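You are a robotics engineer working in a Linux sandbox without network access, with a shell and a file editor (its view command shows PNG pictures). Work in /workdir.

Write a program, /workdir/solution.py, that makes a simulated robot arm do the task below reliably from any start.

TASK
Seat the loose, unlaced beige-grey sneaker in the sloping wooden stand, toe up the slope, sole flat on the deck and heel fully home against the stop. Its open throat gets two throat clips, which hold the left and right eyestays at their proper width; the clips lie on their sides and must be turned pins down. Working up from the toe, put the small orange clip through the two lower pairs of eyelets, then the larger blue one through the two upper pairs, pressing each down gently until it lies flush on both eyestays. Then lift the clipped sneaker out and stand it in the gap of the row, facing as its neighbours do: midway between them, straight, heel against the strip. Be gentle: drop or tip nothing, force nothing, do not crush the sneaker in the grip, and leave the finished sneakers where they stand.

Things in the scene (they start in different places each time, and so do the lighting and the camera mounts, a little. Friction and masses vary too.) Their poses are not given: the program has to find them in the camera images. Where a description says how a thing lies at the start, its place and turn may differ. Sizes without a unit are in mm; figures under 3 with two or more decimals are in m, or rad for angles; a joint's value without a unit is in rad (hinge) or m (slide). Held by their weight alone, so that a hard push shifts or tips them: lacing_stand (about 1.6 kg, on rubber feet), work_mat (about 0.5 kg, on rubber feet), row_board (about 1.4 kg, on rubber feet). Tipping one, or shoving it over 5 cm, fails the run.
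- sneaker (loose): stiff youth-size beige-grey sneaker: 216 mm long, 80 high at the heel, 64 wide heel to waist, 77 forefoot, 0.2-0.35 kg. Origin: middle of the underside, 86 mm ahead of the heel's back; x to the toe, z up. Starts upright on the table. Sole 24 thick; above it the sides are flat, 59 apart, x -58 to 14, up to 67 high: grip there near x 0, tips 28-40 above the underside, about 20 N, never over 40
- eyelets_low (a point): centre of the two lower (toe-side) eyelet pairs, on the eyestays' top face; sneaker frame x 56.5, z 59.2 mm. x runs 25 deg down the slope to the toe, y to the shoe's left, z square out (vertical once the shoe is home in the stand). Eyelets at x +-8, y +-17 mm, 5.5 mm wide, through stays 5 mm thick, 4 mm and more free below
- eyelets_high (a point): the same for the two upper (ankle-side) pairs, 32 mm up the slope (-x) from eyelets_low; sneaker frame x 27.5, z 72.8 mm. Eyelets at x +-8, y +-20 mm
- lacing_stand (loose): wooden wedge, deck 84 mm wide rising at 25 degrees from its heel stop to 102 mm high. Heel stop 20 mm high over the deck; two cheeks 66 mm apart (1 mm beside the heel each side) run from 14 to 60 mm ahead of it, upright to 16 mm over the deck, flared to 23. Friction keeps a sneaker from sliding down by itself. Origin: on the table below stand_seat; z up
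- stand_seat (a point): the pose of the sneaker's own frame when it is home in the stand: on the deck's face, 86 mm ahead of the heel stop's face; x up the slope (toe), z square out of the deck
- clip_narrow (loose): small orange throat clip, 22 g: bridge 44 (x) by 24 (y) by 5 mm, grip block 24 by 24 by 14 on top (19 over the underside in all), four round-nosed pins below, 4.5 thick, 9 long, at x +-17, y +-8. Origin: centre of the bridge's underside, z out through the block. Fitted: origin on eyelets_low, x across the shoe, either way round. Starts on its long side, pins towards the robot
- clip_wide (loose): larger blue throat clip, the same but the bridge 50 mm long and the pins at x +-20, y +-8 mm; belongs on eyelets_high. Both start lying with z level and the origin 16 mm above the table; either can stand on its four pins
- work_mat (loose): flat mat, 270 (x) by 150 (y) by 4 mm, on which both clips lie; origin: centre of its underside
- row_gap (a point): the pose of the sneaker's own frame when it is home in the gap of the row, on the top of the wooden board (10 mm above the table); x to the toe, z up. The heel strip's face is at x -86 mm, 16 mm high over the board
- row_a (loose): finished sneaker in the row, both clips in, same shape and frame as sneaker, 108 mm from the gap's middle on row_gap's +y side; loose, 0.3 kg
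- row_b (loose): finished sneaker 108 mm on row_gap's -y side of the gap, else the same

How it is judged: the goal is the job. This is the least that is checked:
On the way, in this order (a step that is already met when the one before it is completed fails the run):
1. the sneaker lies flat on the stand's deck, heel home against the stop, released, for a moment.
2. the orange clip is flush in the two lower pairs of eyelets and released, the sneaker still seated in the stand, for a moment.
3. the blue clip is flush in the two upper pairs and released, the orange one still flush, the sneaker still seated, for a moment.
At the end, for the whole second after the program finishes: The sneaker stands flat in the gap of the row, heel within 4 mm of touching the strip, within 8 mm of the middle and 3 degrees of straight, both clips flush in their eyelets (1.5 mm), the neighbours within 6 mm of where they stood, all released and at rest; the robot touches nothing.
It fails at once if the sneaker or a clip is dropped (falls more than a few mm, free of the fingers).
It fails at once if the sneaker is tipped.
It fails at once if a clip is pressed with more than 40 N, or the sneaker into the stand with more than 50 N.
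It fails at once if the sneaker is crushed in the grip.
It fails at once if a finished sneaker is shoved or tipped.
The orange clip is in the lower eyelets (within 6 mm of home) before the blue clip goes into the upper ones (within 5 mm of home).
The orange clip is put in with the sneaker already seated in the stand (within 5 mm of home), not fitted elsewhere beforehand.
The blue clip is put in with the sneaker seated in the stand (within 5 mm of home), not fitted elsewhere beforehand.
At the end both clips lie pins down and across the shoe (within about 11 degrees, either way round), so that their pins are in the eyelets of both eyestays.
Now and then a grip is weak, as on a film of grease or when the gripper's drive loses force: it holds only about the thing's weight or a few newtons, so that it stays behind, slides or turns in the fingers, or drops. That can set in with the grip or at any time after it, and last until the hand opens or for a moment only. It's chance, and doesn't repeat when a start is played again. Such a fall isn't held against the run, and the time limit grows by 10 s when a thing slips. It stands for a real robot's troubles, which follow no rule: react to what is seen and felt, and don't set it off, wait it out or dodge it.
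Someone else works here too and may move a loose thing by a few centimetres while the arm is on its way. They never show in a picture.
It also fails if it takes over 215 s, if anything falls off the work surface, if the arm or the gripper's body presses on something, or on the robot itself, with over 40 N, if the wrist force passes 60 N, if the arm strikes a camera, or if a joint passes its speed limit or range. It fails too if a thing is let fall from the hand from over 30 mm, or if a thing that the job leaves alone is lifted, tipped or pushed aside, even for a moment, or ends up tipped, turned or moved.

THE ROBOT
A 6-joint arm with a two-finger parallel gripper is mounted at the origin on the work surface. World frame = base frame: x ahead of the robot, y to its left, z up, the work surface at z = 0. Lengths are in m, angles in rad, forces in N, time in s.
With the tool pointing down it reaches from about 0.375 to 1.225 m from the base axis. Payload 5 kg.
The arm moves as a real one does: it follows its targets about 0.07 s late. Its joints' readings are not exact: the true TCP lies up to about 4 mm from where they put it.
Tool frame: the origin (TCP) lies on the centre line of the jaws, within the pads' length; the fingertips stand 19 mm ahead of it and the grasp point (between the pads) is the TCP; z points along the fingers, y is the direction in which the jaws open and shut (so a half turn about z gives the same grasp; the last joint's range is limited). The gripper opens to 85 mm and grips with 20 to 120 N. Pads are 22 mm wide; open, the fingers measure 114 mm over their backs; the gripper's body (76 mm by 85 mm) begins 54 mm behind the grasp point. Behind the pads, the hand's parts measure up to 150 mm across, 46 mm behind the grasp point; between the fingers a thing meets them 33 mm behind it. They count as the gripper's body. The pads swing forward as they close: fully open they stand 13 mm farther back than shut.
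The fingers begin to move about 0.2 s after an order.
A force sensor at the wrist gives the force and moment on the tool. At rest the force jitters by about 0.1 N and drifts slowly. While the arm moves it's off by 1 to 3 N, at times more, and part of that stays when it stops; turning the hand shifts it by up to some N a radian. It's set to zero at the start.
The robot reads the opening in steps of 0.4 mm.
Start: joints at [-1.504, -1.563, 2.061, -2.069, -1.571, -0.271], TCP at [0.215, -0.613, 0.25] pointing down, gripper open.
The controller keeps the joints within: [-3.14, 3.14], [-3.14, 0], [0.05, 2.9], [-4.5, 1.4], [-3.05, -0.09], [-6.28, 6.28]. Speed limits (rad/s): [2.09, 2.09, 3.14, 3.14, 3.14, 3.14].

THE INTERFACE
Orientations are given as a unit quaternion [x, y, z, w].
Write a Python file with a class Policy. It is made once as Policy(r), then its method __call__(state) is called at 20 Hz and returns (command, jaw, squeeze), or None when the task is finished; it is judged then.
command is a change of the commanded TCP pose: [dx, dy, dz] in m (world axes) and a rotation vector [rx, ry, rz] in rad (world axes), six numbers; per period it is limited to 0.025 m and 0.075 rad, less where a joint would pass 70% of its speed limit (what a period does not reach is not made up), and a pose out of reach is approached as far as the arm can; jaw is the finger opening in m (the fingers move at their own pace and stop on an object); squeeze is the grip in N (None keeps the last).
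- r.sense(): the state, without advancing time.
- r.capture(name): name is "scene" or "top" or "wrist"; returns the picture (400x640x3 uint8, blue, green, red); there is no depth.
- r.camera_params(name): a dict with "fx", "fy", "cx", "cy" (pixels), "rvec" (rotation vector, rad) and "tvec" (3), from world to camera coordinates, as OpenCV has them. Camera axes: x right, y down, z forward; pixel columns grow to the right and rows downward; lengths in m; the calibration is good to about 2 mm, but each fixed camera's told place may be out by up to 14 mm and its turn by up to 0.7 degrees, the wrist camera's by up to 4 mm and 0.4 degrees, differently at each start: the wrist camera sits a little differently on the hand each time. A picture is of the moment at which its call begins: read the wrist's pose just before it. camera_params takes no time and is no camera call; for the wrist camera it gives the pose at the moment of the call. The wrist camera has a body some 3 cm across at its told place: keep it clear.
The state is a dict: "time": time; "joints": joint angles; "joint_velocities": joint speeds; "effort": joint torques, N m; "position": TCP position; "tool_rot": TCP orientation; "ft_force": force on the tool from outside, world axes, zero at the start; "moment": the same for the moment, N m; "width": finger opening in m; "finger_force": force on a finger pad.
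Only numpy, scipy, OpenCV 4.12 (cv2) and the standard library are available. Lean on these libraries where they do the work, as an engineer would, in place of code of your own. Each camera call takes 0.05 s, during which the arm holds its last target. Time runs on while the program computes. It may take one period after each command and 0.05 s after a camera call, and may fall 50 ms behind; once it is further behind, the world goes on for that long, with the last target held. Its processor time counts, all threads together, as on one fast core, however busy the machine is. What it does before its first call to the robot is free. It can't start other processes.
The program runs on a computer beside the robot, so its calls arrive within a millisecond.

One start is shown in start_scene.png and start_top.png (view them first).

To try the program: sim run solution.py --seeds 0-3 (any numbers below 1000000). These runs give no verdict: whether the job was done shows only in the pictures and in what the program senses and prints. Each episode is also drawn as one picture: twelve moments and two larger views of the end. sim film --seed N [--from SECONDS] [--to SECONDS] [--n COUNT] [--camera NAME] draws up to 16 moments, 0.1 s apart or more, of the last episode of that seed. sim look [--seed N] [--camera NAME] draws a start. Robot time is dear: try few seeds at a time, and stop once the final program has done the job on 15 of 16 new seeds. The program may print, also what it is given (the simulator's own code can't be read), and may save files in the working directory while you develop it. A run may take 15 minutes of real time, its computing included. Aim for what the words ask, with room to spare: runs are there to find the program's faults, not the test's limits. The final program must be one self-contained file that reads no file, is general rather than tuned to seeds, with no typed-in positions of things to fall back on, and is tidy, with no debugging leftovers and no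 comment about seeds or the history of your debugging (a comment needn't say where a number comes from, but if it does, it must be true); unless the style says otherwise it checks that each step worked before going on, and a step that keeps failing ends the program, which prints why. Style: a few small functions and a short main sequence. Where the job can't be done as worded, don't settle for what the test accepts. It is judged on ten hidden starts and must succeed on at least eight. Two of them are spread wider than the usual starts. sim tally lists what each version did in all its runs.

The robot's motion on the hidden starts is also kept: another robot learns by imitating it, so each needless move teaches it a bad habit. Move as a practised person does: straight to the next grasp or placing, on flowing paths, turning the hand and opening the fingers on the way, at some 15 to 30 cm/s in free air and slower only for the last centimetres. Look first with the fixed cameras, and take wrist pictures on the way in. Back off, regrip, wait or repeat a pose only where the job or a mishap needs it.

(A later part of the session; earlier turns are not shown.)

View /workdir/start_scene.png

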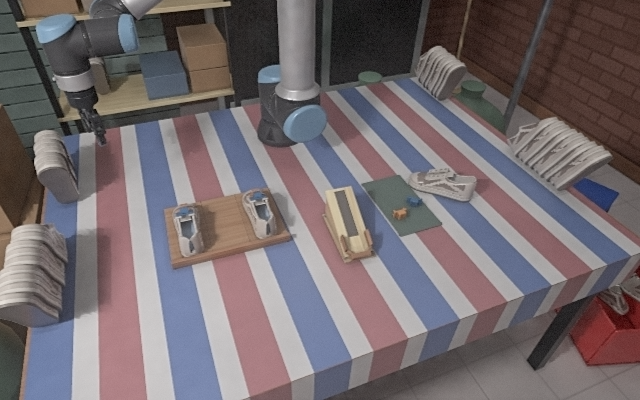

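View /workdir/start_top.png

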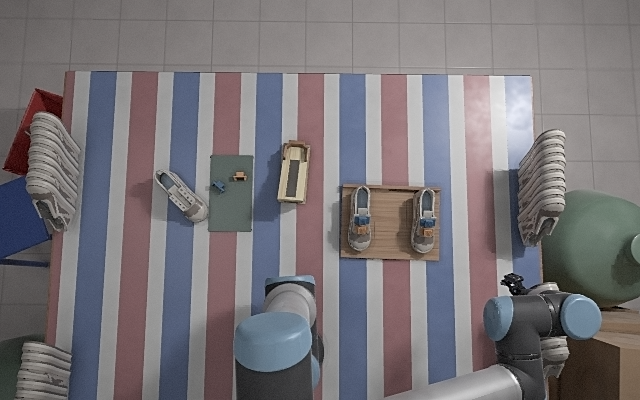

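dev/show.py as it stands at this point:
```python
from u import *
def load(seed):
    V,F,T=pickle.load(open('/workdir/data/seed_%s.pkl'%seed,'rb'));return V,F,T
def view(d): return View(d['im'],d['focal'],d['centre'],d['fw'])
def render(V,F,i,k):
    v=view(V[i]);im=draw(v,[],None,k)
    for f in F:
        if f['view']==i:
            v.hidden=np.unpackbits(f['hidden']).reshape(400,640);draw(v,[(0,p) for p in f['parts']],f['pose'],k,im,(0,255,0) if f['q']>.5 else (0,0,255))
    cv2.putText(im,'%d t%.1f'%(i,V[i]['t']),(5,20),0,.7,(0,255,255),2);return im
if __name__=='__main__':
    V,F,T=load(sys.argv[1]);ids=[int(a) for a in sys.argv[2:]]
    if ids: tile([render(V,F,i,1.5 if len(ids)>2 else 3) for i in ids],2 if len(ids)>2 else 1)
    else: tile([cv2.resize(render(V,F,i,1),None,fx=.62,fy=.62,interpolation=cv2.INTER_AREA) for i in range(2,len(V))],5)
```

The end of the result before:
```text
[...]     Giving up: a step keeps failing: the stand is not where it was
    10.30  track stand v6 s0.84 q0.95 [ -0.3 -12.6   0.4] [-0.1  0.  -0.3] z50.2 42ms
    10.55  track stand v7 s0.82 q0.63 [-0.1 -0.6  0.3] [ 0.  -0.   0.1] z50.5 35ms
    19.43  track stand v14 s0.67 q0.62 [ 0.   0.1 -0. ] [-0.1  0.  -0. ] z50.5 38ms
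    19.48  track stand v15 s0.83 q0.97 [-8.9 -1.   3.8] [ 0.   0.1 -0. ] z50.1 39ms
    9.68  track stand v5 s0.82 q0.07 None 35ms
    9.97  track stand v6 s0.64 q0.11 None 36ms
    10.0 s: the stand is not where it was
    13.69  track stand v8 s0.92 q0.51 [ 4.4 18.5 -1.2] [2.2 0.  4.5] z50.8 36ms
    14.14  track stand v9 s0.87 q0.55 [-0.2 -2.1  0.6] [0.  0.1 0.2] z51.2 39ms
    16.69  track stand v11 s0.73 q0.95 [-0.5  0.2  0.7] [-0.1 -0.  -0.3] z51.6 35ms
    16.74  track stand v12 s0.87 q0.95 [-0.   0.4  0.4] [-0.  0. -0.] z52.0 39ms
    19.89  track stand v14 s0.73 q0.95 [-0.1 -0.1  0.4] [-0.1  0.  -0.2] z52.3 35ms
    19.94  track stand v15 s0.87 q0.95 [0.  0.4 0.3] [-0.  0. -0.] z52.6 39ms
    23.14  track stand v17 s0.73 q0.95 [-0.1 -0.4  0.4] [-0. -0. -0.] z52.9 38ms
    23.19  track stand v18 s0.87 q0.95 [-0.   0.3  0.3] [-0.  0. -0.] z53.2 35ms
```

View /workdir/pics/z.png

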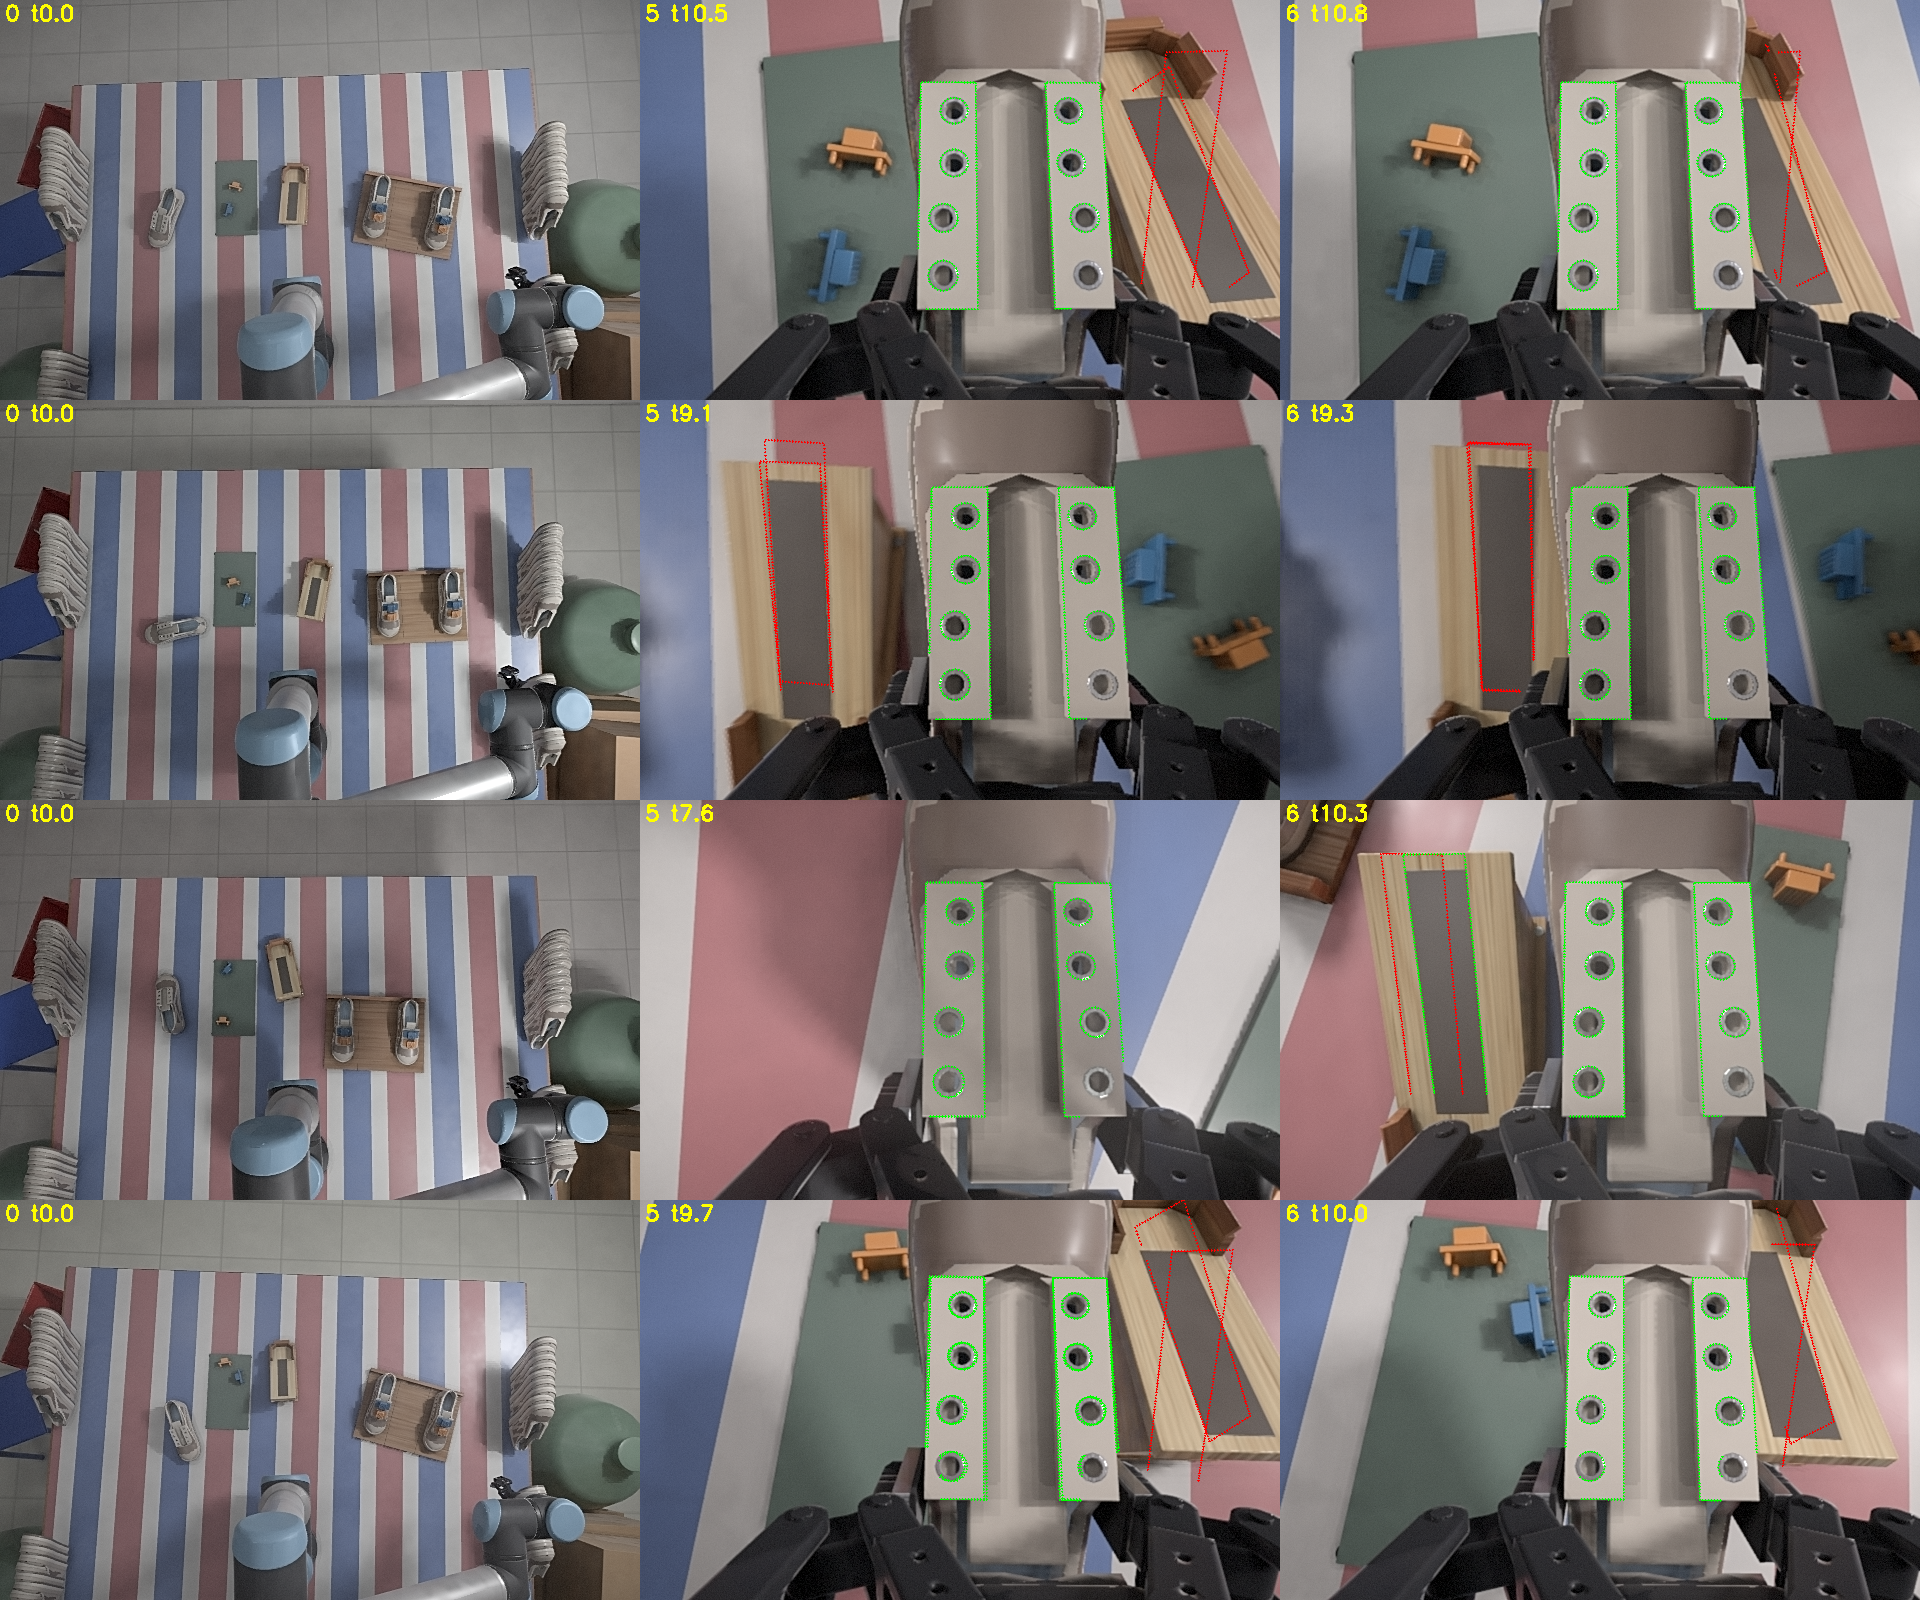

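```bash
cd /workdir/dev && python3 - <<'E'
from show import *
ims=[]
for s in '10 17 11 16 2 5 12 13 14 15'.split():
    V,F,T=load(s);v=view(V[0])
    P=[f for f in F if f['tests']==['darkness'] and f['view']>2 and f['q']>.5]
    c=v.project(np.array([[.02,0,0]]),P[-1]['pose'] if P else shift(.6,0,.05))[0]
    row=[crop(x,c,64,100) for x in (V[0]['im'],cv2.cvtColor(np.uint8(v.level(WOOD)*255),8),cv2.cvtColor(np.uint8(v.level(STRIP)*255),8))]
    ims.append(cv2.resize(np.hstack(row),None,fx=3.2,fy=3.2,interpolation=cv2.INTER_NEAREST))
tile(ims,3)
E
```

View /workdir/pics/z.png

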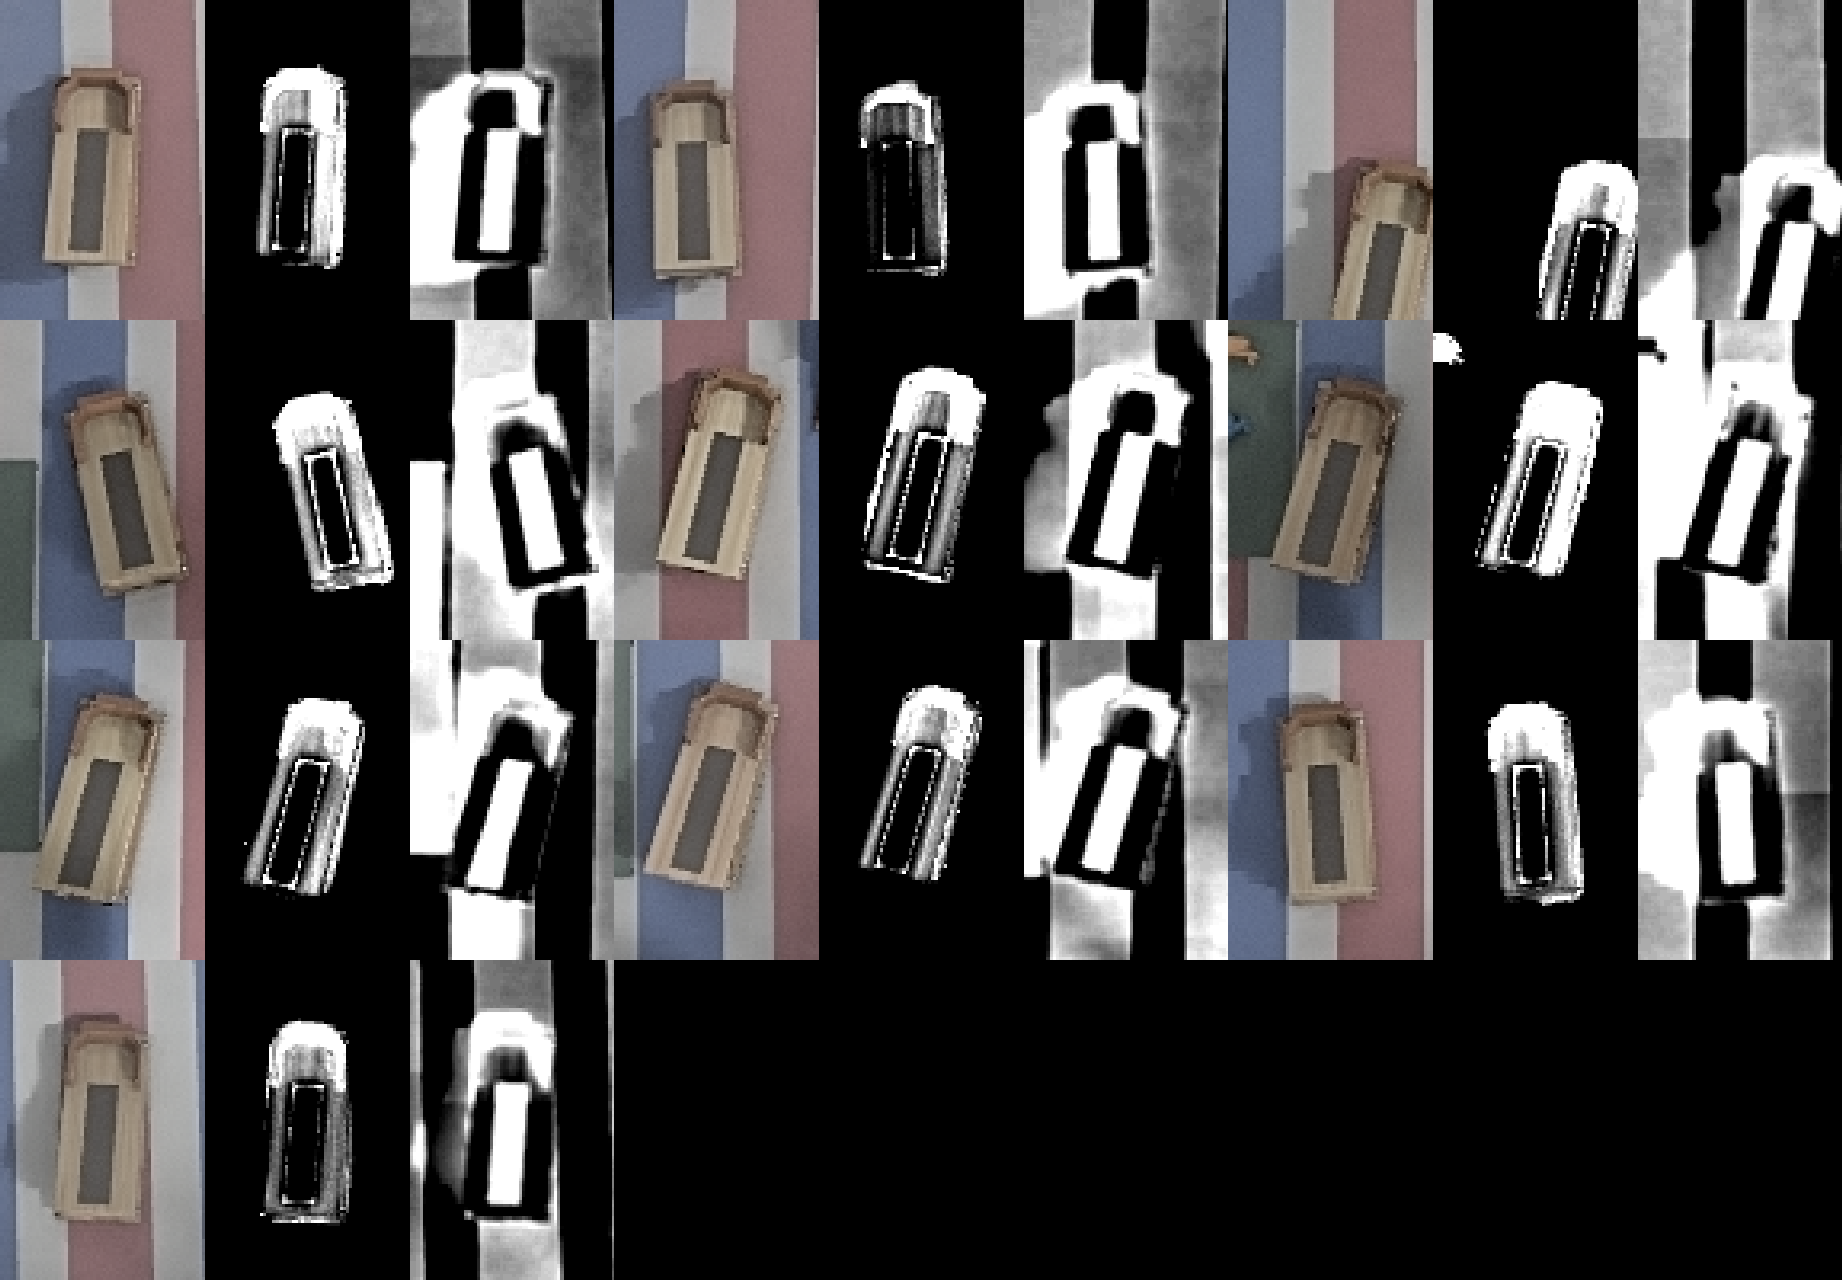

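```bash
cd /workdir/dev && python3 - <<'E'
from show import *
V,F,T=load('17');tile([render(V,F,i,1) for i in (11,12,13,19,20,28,29,30,35,44,45,46,50,53,54)],3)
E
cat ../data/log_17.txt | cut -c1-150
```

View /workdir/pics/z.png

```text
seed 17: ran (82.48 s, 1.08 s of it while the program computed)
  peaks (forces smoothed over 0.04 s; joint_speed as a share of its limit): {'wrist_N': 23.71, 'joint_speed': 0.51}
  printed:
    4.97  track sneaker v2 s1.00 q0.84 [-9.  13.7  6.2] [-0.1 -0.1 -7.7] z6.2 43ms
    5.38  track sneaker v3 s1.00 q0.92 [0.4 0.3 0.1] [ 0.   0.2 -0. ] z6.2 39ms
    6.62  grip w58.4 f28.4 off [-0.2  0.  -0.2] [-0. -0. -0.] F [0.8 0.  3.1] q [ 0.4 -1.4  2.4 -2.5 -1.6  3.3]
    7.12  held sneaker v4 s1.00 q0.89 [0.3 3.1 0.5] [-0.1  0.3 -0.6] 39ms
    9.68  held sneaker v5 s1.00 q0.97 [0.4 1.8 0.3] [ 0.2 -0.  -0.4] 35ms
    9.68  track stand v5 s0.82 q0.07 None 35ms
    9.97  held sneaker v6 s0.82 q0.97 [0.1 1.  0.2] [ 0.1  0.1 -0.2] 11ms
    9.97  track stand v6 s0.64 q0.11 None 36ms
    10.0 s: the stand is not where it was
    13.69  held sneaker v8 s0.73 q0.82 [-0.1  0.6  0. ] [ 0.   0.1 -0.1] 12ms
    13.69  track stand v8 s0.92 q0.51 [ 4.4 18.5 -1.2] [2.2 0.  4.5] z50.8 36ms
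    14.14  held sneaker v9 s0.92 q0.78 [-0.1  0.3  0.1] [-0.   0.1 -0.1] 11ms
    14.14  track stand v9 s0.87 q0.55 [-0.2 -2.1  0.6] [0.  0.1 0.2] z51.2 39ms
    14.64  held sneaker v10 s0.87 q0.79 [-0.   0.2  0.1] [ 0.   0.  -0.1] 12ms
    15.3 s: the hand has run into something
    16.69  held sneaker v11 s0.87 q0.78 [-0.5  0.1 -0.1] [0.1 0.5 0. ] 11ms
    16.69  track stand v11 s0.73 q0.95 [-0.5  0.2  0.7] [-0.1 -0.  -0.3] z51.6 35ms
    16.74  held sneaker v12 s0.73 q0.78 [-0.4 -0.1  0.1] [-0.   0.4  0.1] 7ms
    16.74  track stand v12 s0.87 q0.95 [-0.   0.4  0.4] [-0.  0. -0.] z52.0 39ms
    17.79  held sneaker v13 s0.87 q0.80 [-0.2  0.1 -0. ] [ 0.   0.2 -0. ] 12ms
    18.5 s: the hand has run into something
    19.89  held sneaker v14 s0.87 q0.79 [-0.6  0.2  0.1] [0.1 0.6 0. ] 8ms
    19.89  track stand v14 s0.73 q0.95 [-0.1 -0.1  0.4] [-0.1  0.  -0.2] z52.3 35ms
    19.94  held sneaker v15 s0.73 q0.78 [-0.4  0.   0.1] [ 0.   0.4 -0. ] 11ms
    19.94  track stand v15 s0.87 q0.95 [0.  0.4 0.3] [-0.  0. -0.] z52.6 39ms
    20.99  held sneaker v16 s0.87 q0.83 [-0.2  0.1  0.1] [0.1 0.2 0. ] 11ms
    21.8 s: the hand has run into something
    23.14  held sneaker v17 s0.87 q0.79 [-0.6 -0.  -0. ] [0.  0.6 0.1] 11ms
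    23.14  track stand v17 s0.73 q0.95 [-0.1 -0.4  0.4] [-0. -0. -0.] z52.9 38ms
    23.19  held sneaker v18 s0.73 q0.81 [-0.4 -0.1  0.1] [-0.   0.3  0. ] 15ms
    23.19  track stand v18 s0.87 q0.95 [-0.   0.3  0.3] [-0.  0. -0.] z53.2 35ms
    24.24  held sneaker v19 s0.87 q0.80 [-0.2  0.  -0. ] [-0.   0.2  0. ] 11ms
    25.39  press (0, 0, -1) True moved [-0.2  0.1 -0.2] F [ 3. -2.  9.] lag [ 0.6 -0.2 -1.9]
    26.04  press (-1, 0, 0) True moved [-4.   0.1 -0.5] F [ 7.9 -1.1  0.7] lag [-0.4  0.1 -0.8]
    26.89  track sneaker v20 s1.00 q0.94 [ 0.2 -0.9 -1. ] [-0.   0.1  0.4] z57.0 43ms
    27.79  see orange clip v21 s1.00 q0.76 [-10.2   2.2  15.1] [ 0.  10.1  0. ] z18.2 43ms
    28.24  see orange clip v22 s1.00 q0.84 [-1.4  3.1  1.2] [-0.1  0.5 -0. ] z21.3 43ms
    29.39  grip w21.8 f39.0 off [ 0.   0.  -0.2] [-0. -0. -0.] F [ 0.9 -0.2  1.9] q [ 0.1 -1.   1.7 -1.5 -1.6  3.1]
    29.69  held orange clip v23 s1.00 q0.79 [-2.6  0.2 -0.2] [-1.6 -0.3 -0.4] 23ms
    32.24  held orange clip v24 s1.00 q0.91 [-1.2  1.7  0.3] [ 0.  -0.4 -0.3] 4ms
    32.24  track sneaker v24 s1.00 q0.92 [-9.6 -4.2 -1.3] [ 0.4 -0.  -0. ] z51.8 43ms
    32.59  held orange clip v25 s1.00 q0.89 [-0.6  1.1  0.3] [ 0.2 -0.5 -0.2] 8ms
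    32.59  track sneaker v25 s1.00 q0.96 [ 0.5 -1.1 -0. ] [-0. -0.  0.] z52.0 39ms
    34.84  press (0, 0, -1) True moved [  0.   -0.  -11.3] F [-0.2 -1.1  8.6] lag [-0.   0.  -0.5]
    34.84  held orange clip v26 s1.00 q0.89 [-0.4 -0.5 -0.1] [-0.2 -0.2 -0.1] 7ms
    37.19  see blue clip v27 s1.00 q0.82 [-18.9   1.7 -10. ] [ 0.   9.9 -0. ] z17.7 43ms
    37.74  see blue clip v28 s1.00 q0.78 [1.1 1.8 0.4] [-0.1 -0.3  0. ] z19.5 40ms
    38.94  grip w22.2 f39.0 off [ 0.1 -0.1 -0.1] [ 0.  -0.1 -0.2] F [-1.   0.7  2.4] q [ 0.4 -1.2  2.2 -2.5 -2.3  1.7]
    39.24  held blue clip v29 s1.00 q0.74 [-2.5  3.1  1.4] [-0.9 -0.4 -0.5] 19ms
    39.2 s: the blue clip has slipped in the fingers
    39.69  held blue clip v30 s1.00 q0.85 [-0.1  0.8  0.2] [ 0.2 -0.4 -0.2] 7ms
    40.79  press (0, 0, -1) True moved [ 0.1  0.  -0.2] F [-4.5  0.5  8. ] lag [-0.1  0.  -0.8]
    42.29  see blue clip v31 s1.00 q0.00 None 3ms
    42.29  see blue clip v31 s1.00 q0.78 [12.3 -2.1 29.4] [ -98.9 -101.8   44.1] z17.9 127ms
    42.57  see blue clip v32 s1.00 q0.72 [-0.2  1.5  0.7] [-0.  -0.1 -0. ] z19.3 47ms
    43.07  see blue clip v33 s1.00 q0.71 [0.1 1.3 0.3] [-0.   0.1  0. ] z20.6 39ms
    44.27  grip w22.2 f39.0 off [ 0.1 -0.1 -0.1] [ 0.  -0.1 -0.2] F [-0.9  0.6  2.9] q [ 0.4 -1.2  2.2 -2.5 -2.3  1.7]
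    44.57  held blue clip v34 s1.00 q0.82 [-2.4  2.3  0.5] [-0.8 -0.4 -0.5] 19ms
    44.6 s: the blue clip has slipped in the fingers
    45.02  held blue clip v35 s1.00 q0.84 [-0.2  0.7  0.2] [ 0.1 -0.5 -0.2] 7ms
    46.12  press (0, 0, -1) True moved [ 0.1  0.  -0.2] F [-4.   0.7  7.9] lag [-0.1  0.  -0.9]
    47.62  see blue clip v36 s1.00 q0.00 None 7ms
    47.62  see blue clip v36 s1.00 q0.89 [12.3 -2.1 31. ] [ -98.8 -101.9   44.5] z17.7 119ms
    47.89  see blue clip v37 s1.00 q0.77 [-0.1  1.3  0.6] [-0.  -0.2  0. ] z19.0 43ms
    48.39  see blue clip v38 s1.00 q0.73 [0.  1.7 0.6] [-0.   0.1  0. ] z20.8 47ms
    49.59  grip w22.2 f39.0 off [ 0.1 -0.1 -0.1] [ 0.  -0.1 -0.2] F [-0.8  0.9  2.7] q [ 0.4 -1.1  2.2 -2.5 -2.3  1.8]
    49.84  held blue clip v39 s1.00 q0.83 [-2.2  1.1  0. ] [-0.5 -0.4 -0.5] 23ms
    51.44  held blue clip v40 s1.00 q0.93 [-1.5  2.   0.6] [ 0.  -0.5 -0.3] 23ms
    51.44  track sneaker v40 s1.00 q0.89 [ 0.4 -0.   0.5] [-0.1 -0.3  0. ] z52.6 43ms
    51.74  held blue clip v41 s1.00 q0.92 [-0.8  1.   0.1] [ 0.3 -0.6 -0.2] 6ms
    51.74  track sneaker v41 s0.89 q0.91 [-0.1 -0.3 -0.3] [-0.1  0.  -0.1] z52.3 35ms
    53.99  press (0, 0, -1) True moved [  0.   -0.1 -11.5] F [-0.  -1.5  6.8] lag [-0.   0.1 -0.5]
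    53.99  held blue clip v42 s0.89 q0.95 [-0.4 -0.2  0. ] [-0.3 -0.1 -0.1] 8ms
    57.19  track sneaker v43 s1.00 q0.85 [ 9.5  4.2 -0.4] [ 0.  -0.   0.2] z55.9 35ms
    57.64  track sneaker v44 s1.00 q0.88 [-0.4  0.9 -0. ] [0.  0.1 0.1] z55.8 35ms
    58.89  grip w58.4 f28.8 off [-0.1 -0.1 -0.3] [ 0.  -0.1 -0.1] F [1.1 0.1 4. ] q [-0.2 -1.3  2.  -1.9 -1.7 -3.5]
    59.29  held sneaker v45 s1.00 q0.28 None 58ms
    59.3 s: the sneaker has slipped in the fingers
    59.74  held sneaker v46 s1.00 q0.36 None 56ms
    61.29  press (0, 0, -1) True moved [-0.1  0.1 -3.7] F [-0.6 -0.5  4.3] lag [ 0.1  0.  -0.2]
    63.01  track sneaker v48 s1.00 q0.86 [2.1 2.4 2.5] [ 1.5 -0.9 -0.3] z55.8 35ms
    63.41  track sneaker v49 s1.00 q0.89 [0.4 0.  0.9] [-0.1 -0.  -0.2] z56.8 40ms
    64.66  grip w58.4 f28.5 off [-0.1 -0.1 -0.5] [ 0.  -0.1 -0.1] F [ 0.8 -0.3  6.2] q [-0.2 -1.3  2.  -1.9 -1.7 -3.5]
    65.06  held sneaker v50 s1.00 q0.87 [ -5.3   3.5 -16.9] [-0.1  0.6 -0.3] 59ms
    65.1 s: the sneaker has slipped in the fingers
    67.29  track sneaker v52 s1.00 q0.86 [-0.3  3.3  2.7] [ 2.1  0.7 -0.7] z53.9 39ms
    67.69  track sneaker v53 s1.00 q0.91 [0.6 0.4 2.6] [0.1 0.  0.2] z56.5 35ms
    68.89  grip w58.4 f28.3 off [-0.1 -0.1 -0.4] [ 0.  -0.1 -0.1] F [ 1.  -0.1  5.8] q [-0.2 -1.3  1.9 -1.9 -1.7 -3.5]
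    69.29  held sneaker v54 s1.00 q0.32 None 60ms
    69.3 s: the sneaker has slipped in the fingers
    69.74  held sneaker v55 s1.00 q0.32 None 59ms
    71.14  press (0, 0, -1) True moved [-0.2  0.1 -2. ] F [-0.4  0.1  3.9] lag [ 0.1 -0.  -0.2]
    72.88  track sneaker v57 s1.00 q0.83 [1.3 1.3 6.3] [-0.2  0.1 -0.6] z52.7 35ms
    73.28  track sneaker v58 s1.00 q0.86 [0.7 0.7 2.8] [ 0.1  0.  -0.2] z55.5 36ms
    74.48  grip w59.2 f27.1 off [-0.1 -0.1 -0.4] [ 0.  -0.1 -0.1] F [0.4 0.1 4.9] q [-0.2 -1.2  1.9 -1.8 -1.7 -3.5]
    74.88  held sneaker v59 s1.00 q0.89 [-1.5  4.   3. ] [ 0.9  1.6 -0.5] 28ms
    76.73  held sneaker v60 s1.00 q0.78 [ 1.3  1.4 -0.3] [ 0.3 -0.4 -0.1] 11ms
    76.73  track row v60 s0.53 q0.72 [-19.7   5.1   4.2] [ 0.2 -0.2 -0.6] z14.2 44ms
    77.03  held sneaker v61 s0.53 q0.79 [-0.2  1.8  0.7] [ 0.7  0.6 -0.2] 11ms
    77.03  track row v61 s0.91 q0.79 [ 0.2 -1.6  3.1] [-0.3  0.1 -0.2] z17.3 47ms
    77.48  held sneaker v62 s0.91 q0.86 [-0.5  1.4  0.6] [ 0.7  0.6 -0.2] 11ms
    79.03  press (0, 0, -1) True moved [-0.1  0.1 -4. ] F [ 1.5 -1.5  9.3] lag [-0.1  0.1 -0.4]
    79.83  press (-1, 0, 0) True moved [-4.9 -0.1 -0.1] F [ 5.9 -0.   3.1] lag [-0.9  0.2  0.3]
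    80.68  track sneaker v63 s1.00 q0.74 [ 0.5  1.3 -0.8] [ 0.1  0.1 -0.2] z16.7 35ms
    saved /workdir/data/run_503429681308.pkl
seed 10 drawn, picture: /workdir/pics/film_43_10.png
seed 11 drawn, picture: /workdir/pics/film_43_11.png
seed 12 drawn, picture: /workdir/pics/film_43_12.png
seed 13 drawn, picture: /workdir/pics/film_43_13.png
seed 14 drawn, picture: /workdir/pics/film_43_14.png
seed 15 drawn, picture: /workdir/pics/film_43_15.png
seed 16 drawn, picture: /workdir/pics/film_43_16.png
seed 17 drawn, picture: /workdir/pics/film_43_17.png
8 run
```

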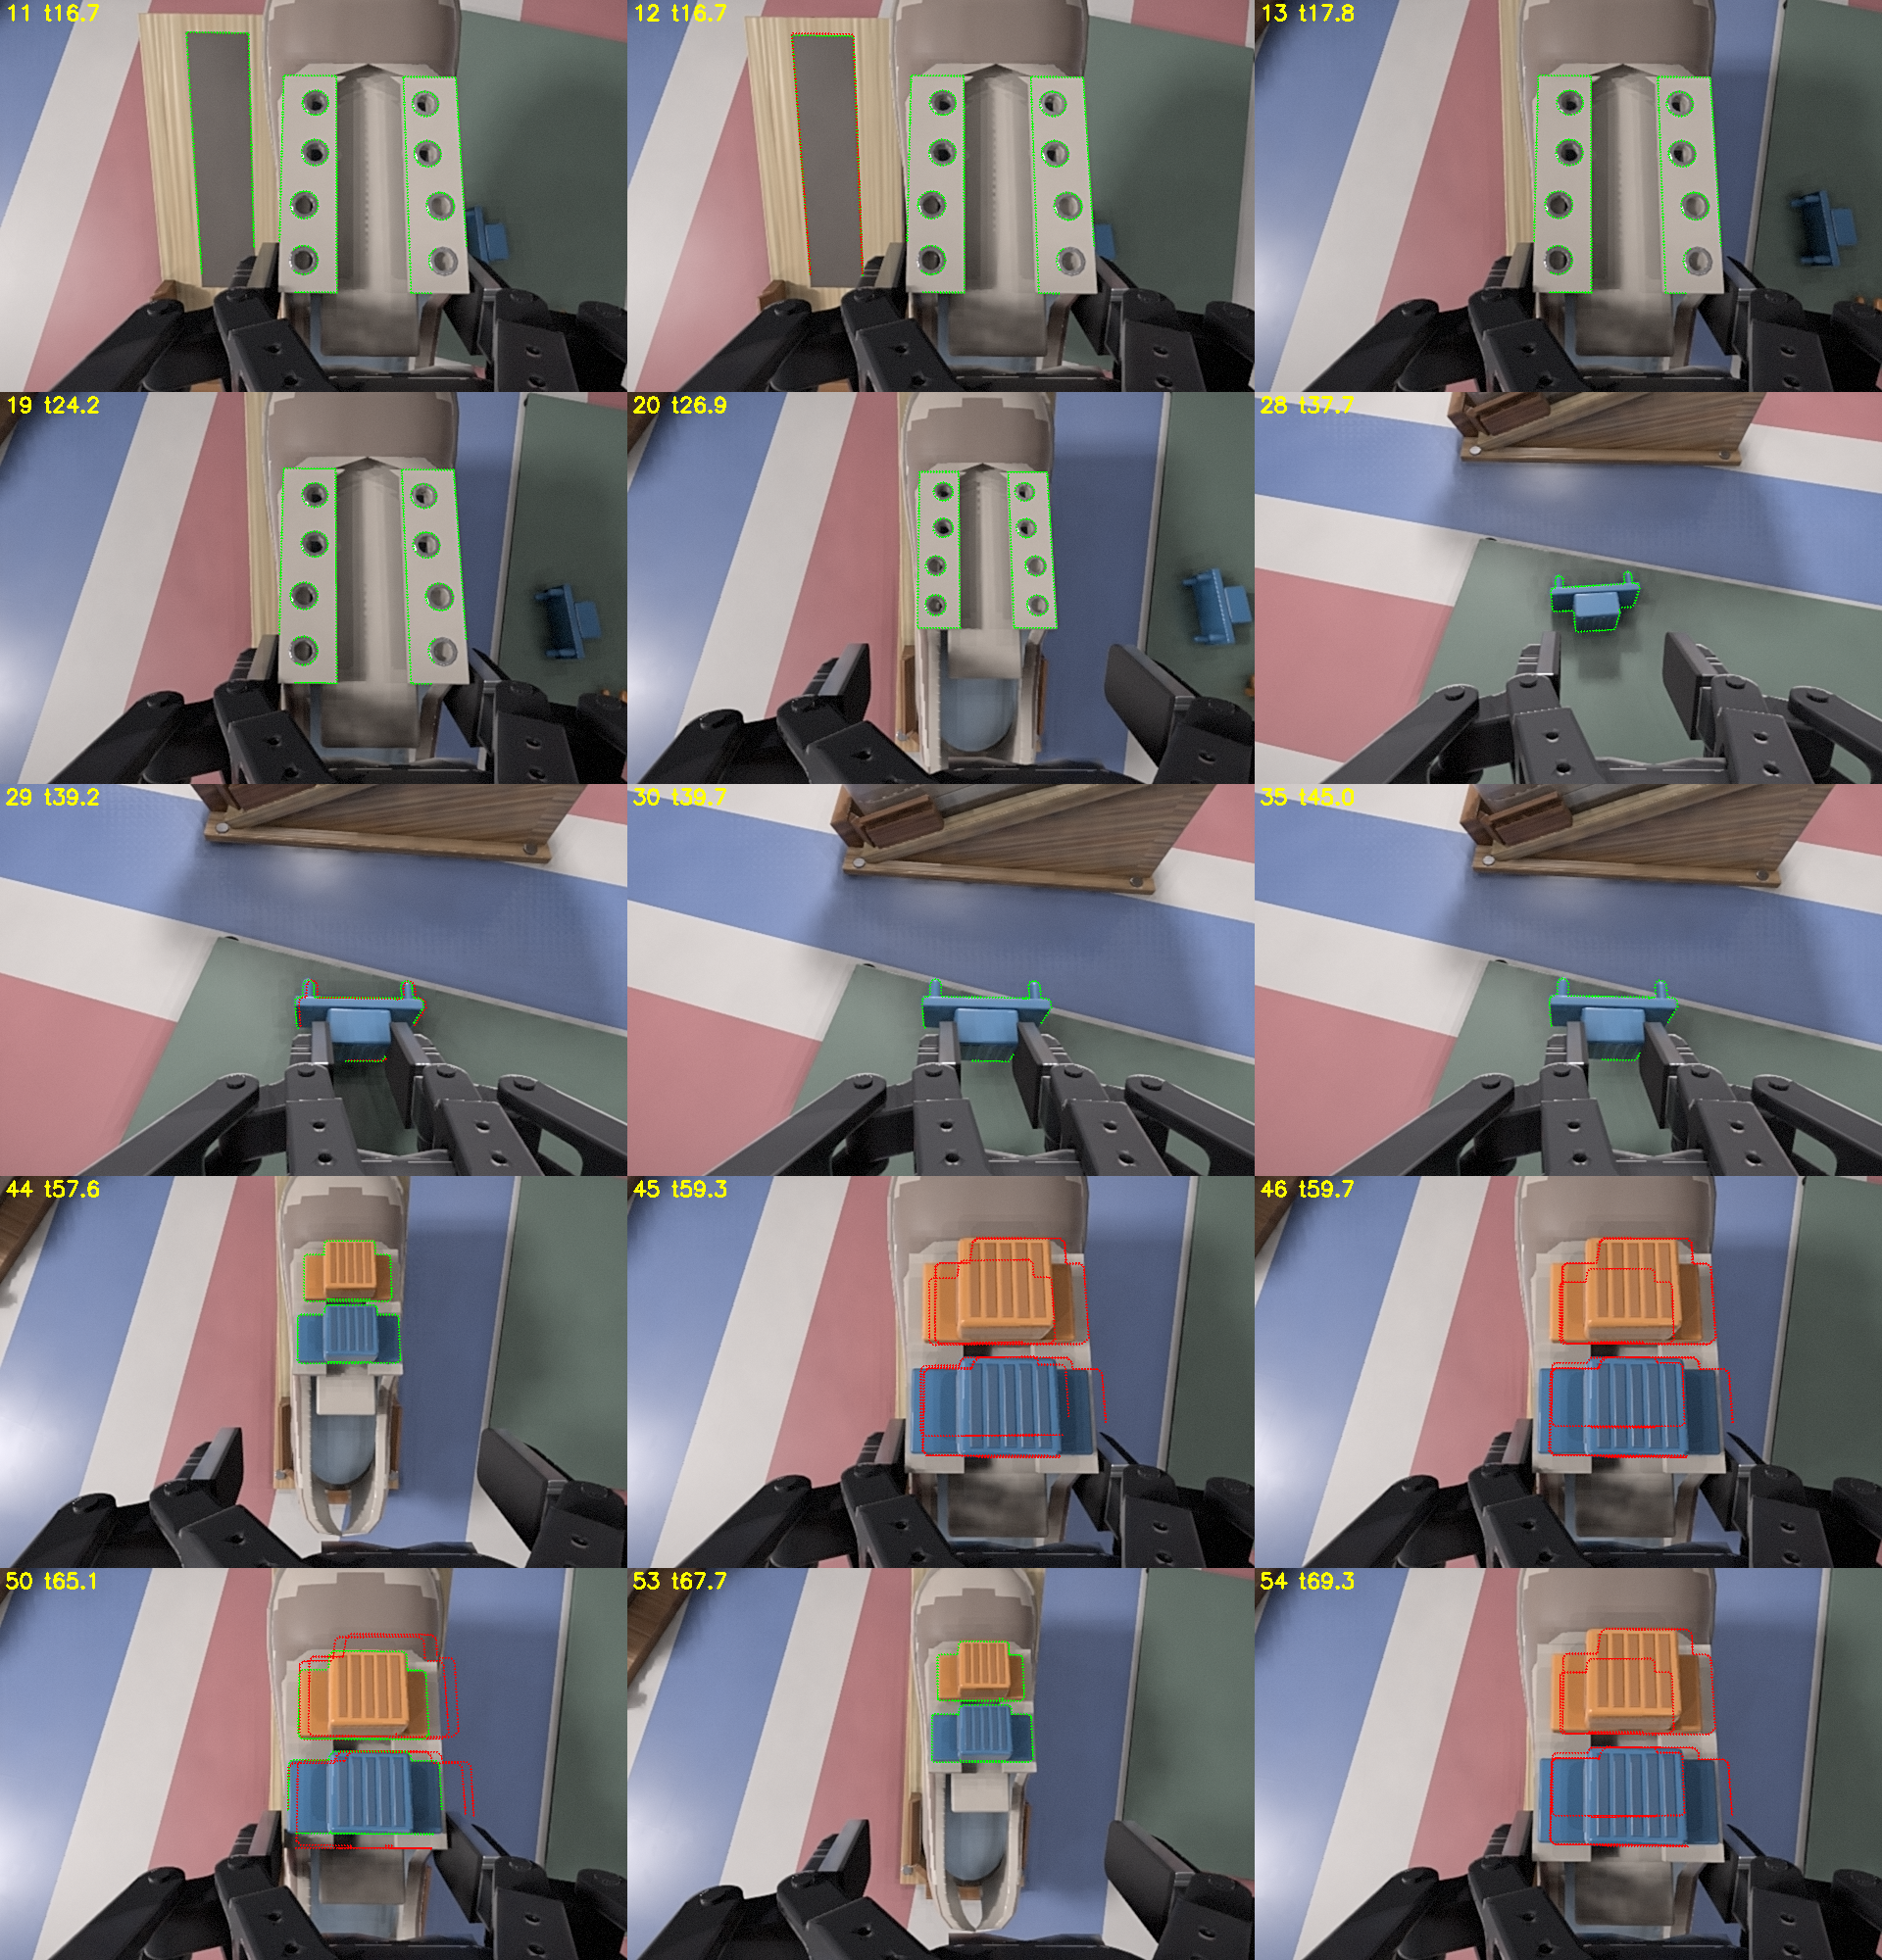

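```bash
cd /workdir/dev && python3 - <<'E'
from show import *
ims=[]
for s in '17 2 3 5 8 9 10 11 12 13 14 16'.split():
    V,F,T=load(s);v=view(V[1]);fs=[f for f in F if f['view']==1];f=max(fs,key=lambda f:f['q']);h=V[1]['hand']
    print(s,*['%s %.2f'%((inv(h)@g['pose'])[:3,3]/MM,g['q']) for g in fs])
    v.hidden[335:]=1
    v.image=np.clip(255*(v.image/255)**.6,0,255);im=draw(v,[(0,f['parts'][0])],f['pose'],4);cv2.putText(im,s,(760,960),0,1,(0,255,255),2)
    ims.append(np.hstack([im[920:1400,750:1110],im[920:1400,1920:2200]]))
tile(ims,3)
E
```

View /workdir/pics/z.png

```text
17 [-0.48 -1.3   2.83] 0.32 [-4.1   2.57  3.2 ] 0.40 [ 0.83 -1.33  2.76] 0.26 [-0.11  2.9   3.77] 0.48
2 [-0.42 -0.74 -3.11] 0.34 [-2.04  1.02  0.49] 0.66 [ 1.69 -1.5  -4.43] 0.29 [-0.71  1.08  0.77] 0.30
3 [-2.99 -0.67  3.95] 0.30 [ 1.19  0.57 -1.23] 0.65 [ 1.88  0.31 -0.4 ] 0.32 [ 1.22  0.57 -1.29] 0.65
5 [-1.84 -1.67  0.16] 0.11 [-0.84  1.38  1.7 ] 0.26 [ 2.02 -1.88 -1.29] 0.14 [3.84 1.34 1.56] 0.63
8 [-2.32 -0.99 -0.33] 0.11 [-3.38  2.19  5.56] 0.57 [-0.08 -0.96 -0.8 ] 0.65 [ 1.24 -0.36  0.82] 0.21
9 [ 0.05 -3.13  0.49] 0.24 [-3.54  1.99 -0.84] 0.22 [ 0.07 -3.15  0.43] 0.25 [ 1.07  2.   -1.21] 0.67
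10 [-1.21 -2.11  2.04] 0.64 [-2.66  2.17  2.85] 0.32 [-1.2  -2.11  2.01] 0.63 [1.33 2.69 1.54] 0.01
11 [-3.07 -3.84  2.68] 0.29 [-2.03  1.53  1.01] 0.70 [ 1.46 -1.09 -4.43] 0.43 [-1.64  1.52  1.07] 0.56
12 [-1.07 -1.35  4.69] 0.42 [-3.79  1.94  1.76] 0.46 [ 2.31  0.1  -2.42] 0.64 [ 2.31  0.1  -2.45] 0.64
13 [-0.03 -2.82 -0.25] 0.25 [-3.67  2.31 -1.73] 0.27 [-0.01 -2.82 -0.29] 0.24 [ 0.93  2.38 -2.13] 0.65
14 [-1.28 -3.48  0.12] 0.23 [-0.68  1.33 -0.62] 0.60 [ 2.71 -1.06 -1.84] 0.23 [-0.67  1.33 -0.63] 0.61
16 [-1.1  -0.27 -2.11] 0.65 [-4.47  2.91  4.22] 0.52 [ 0.85 -0.41 -1.6 ] 0.23 [ 0.59 -0.19 -1.94] 0.26
```

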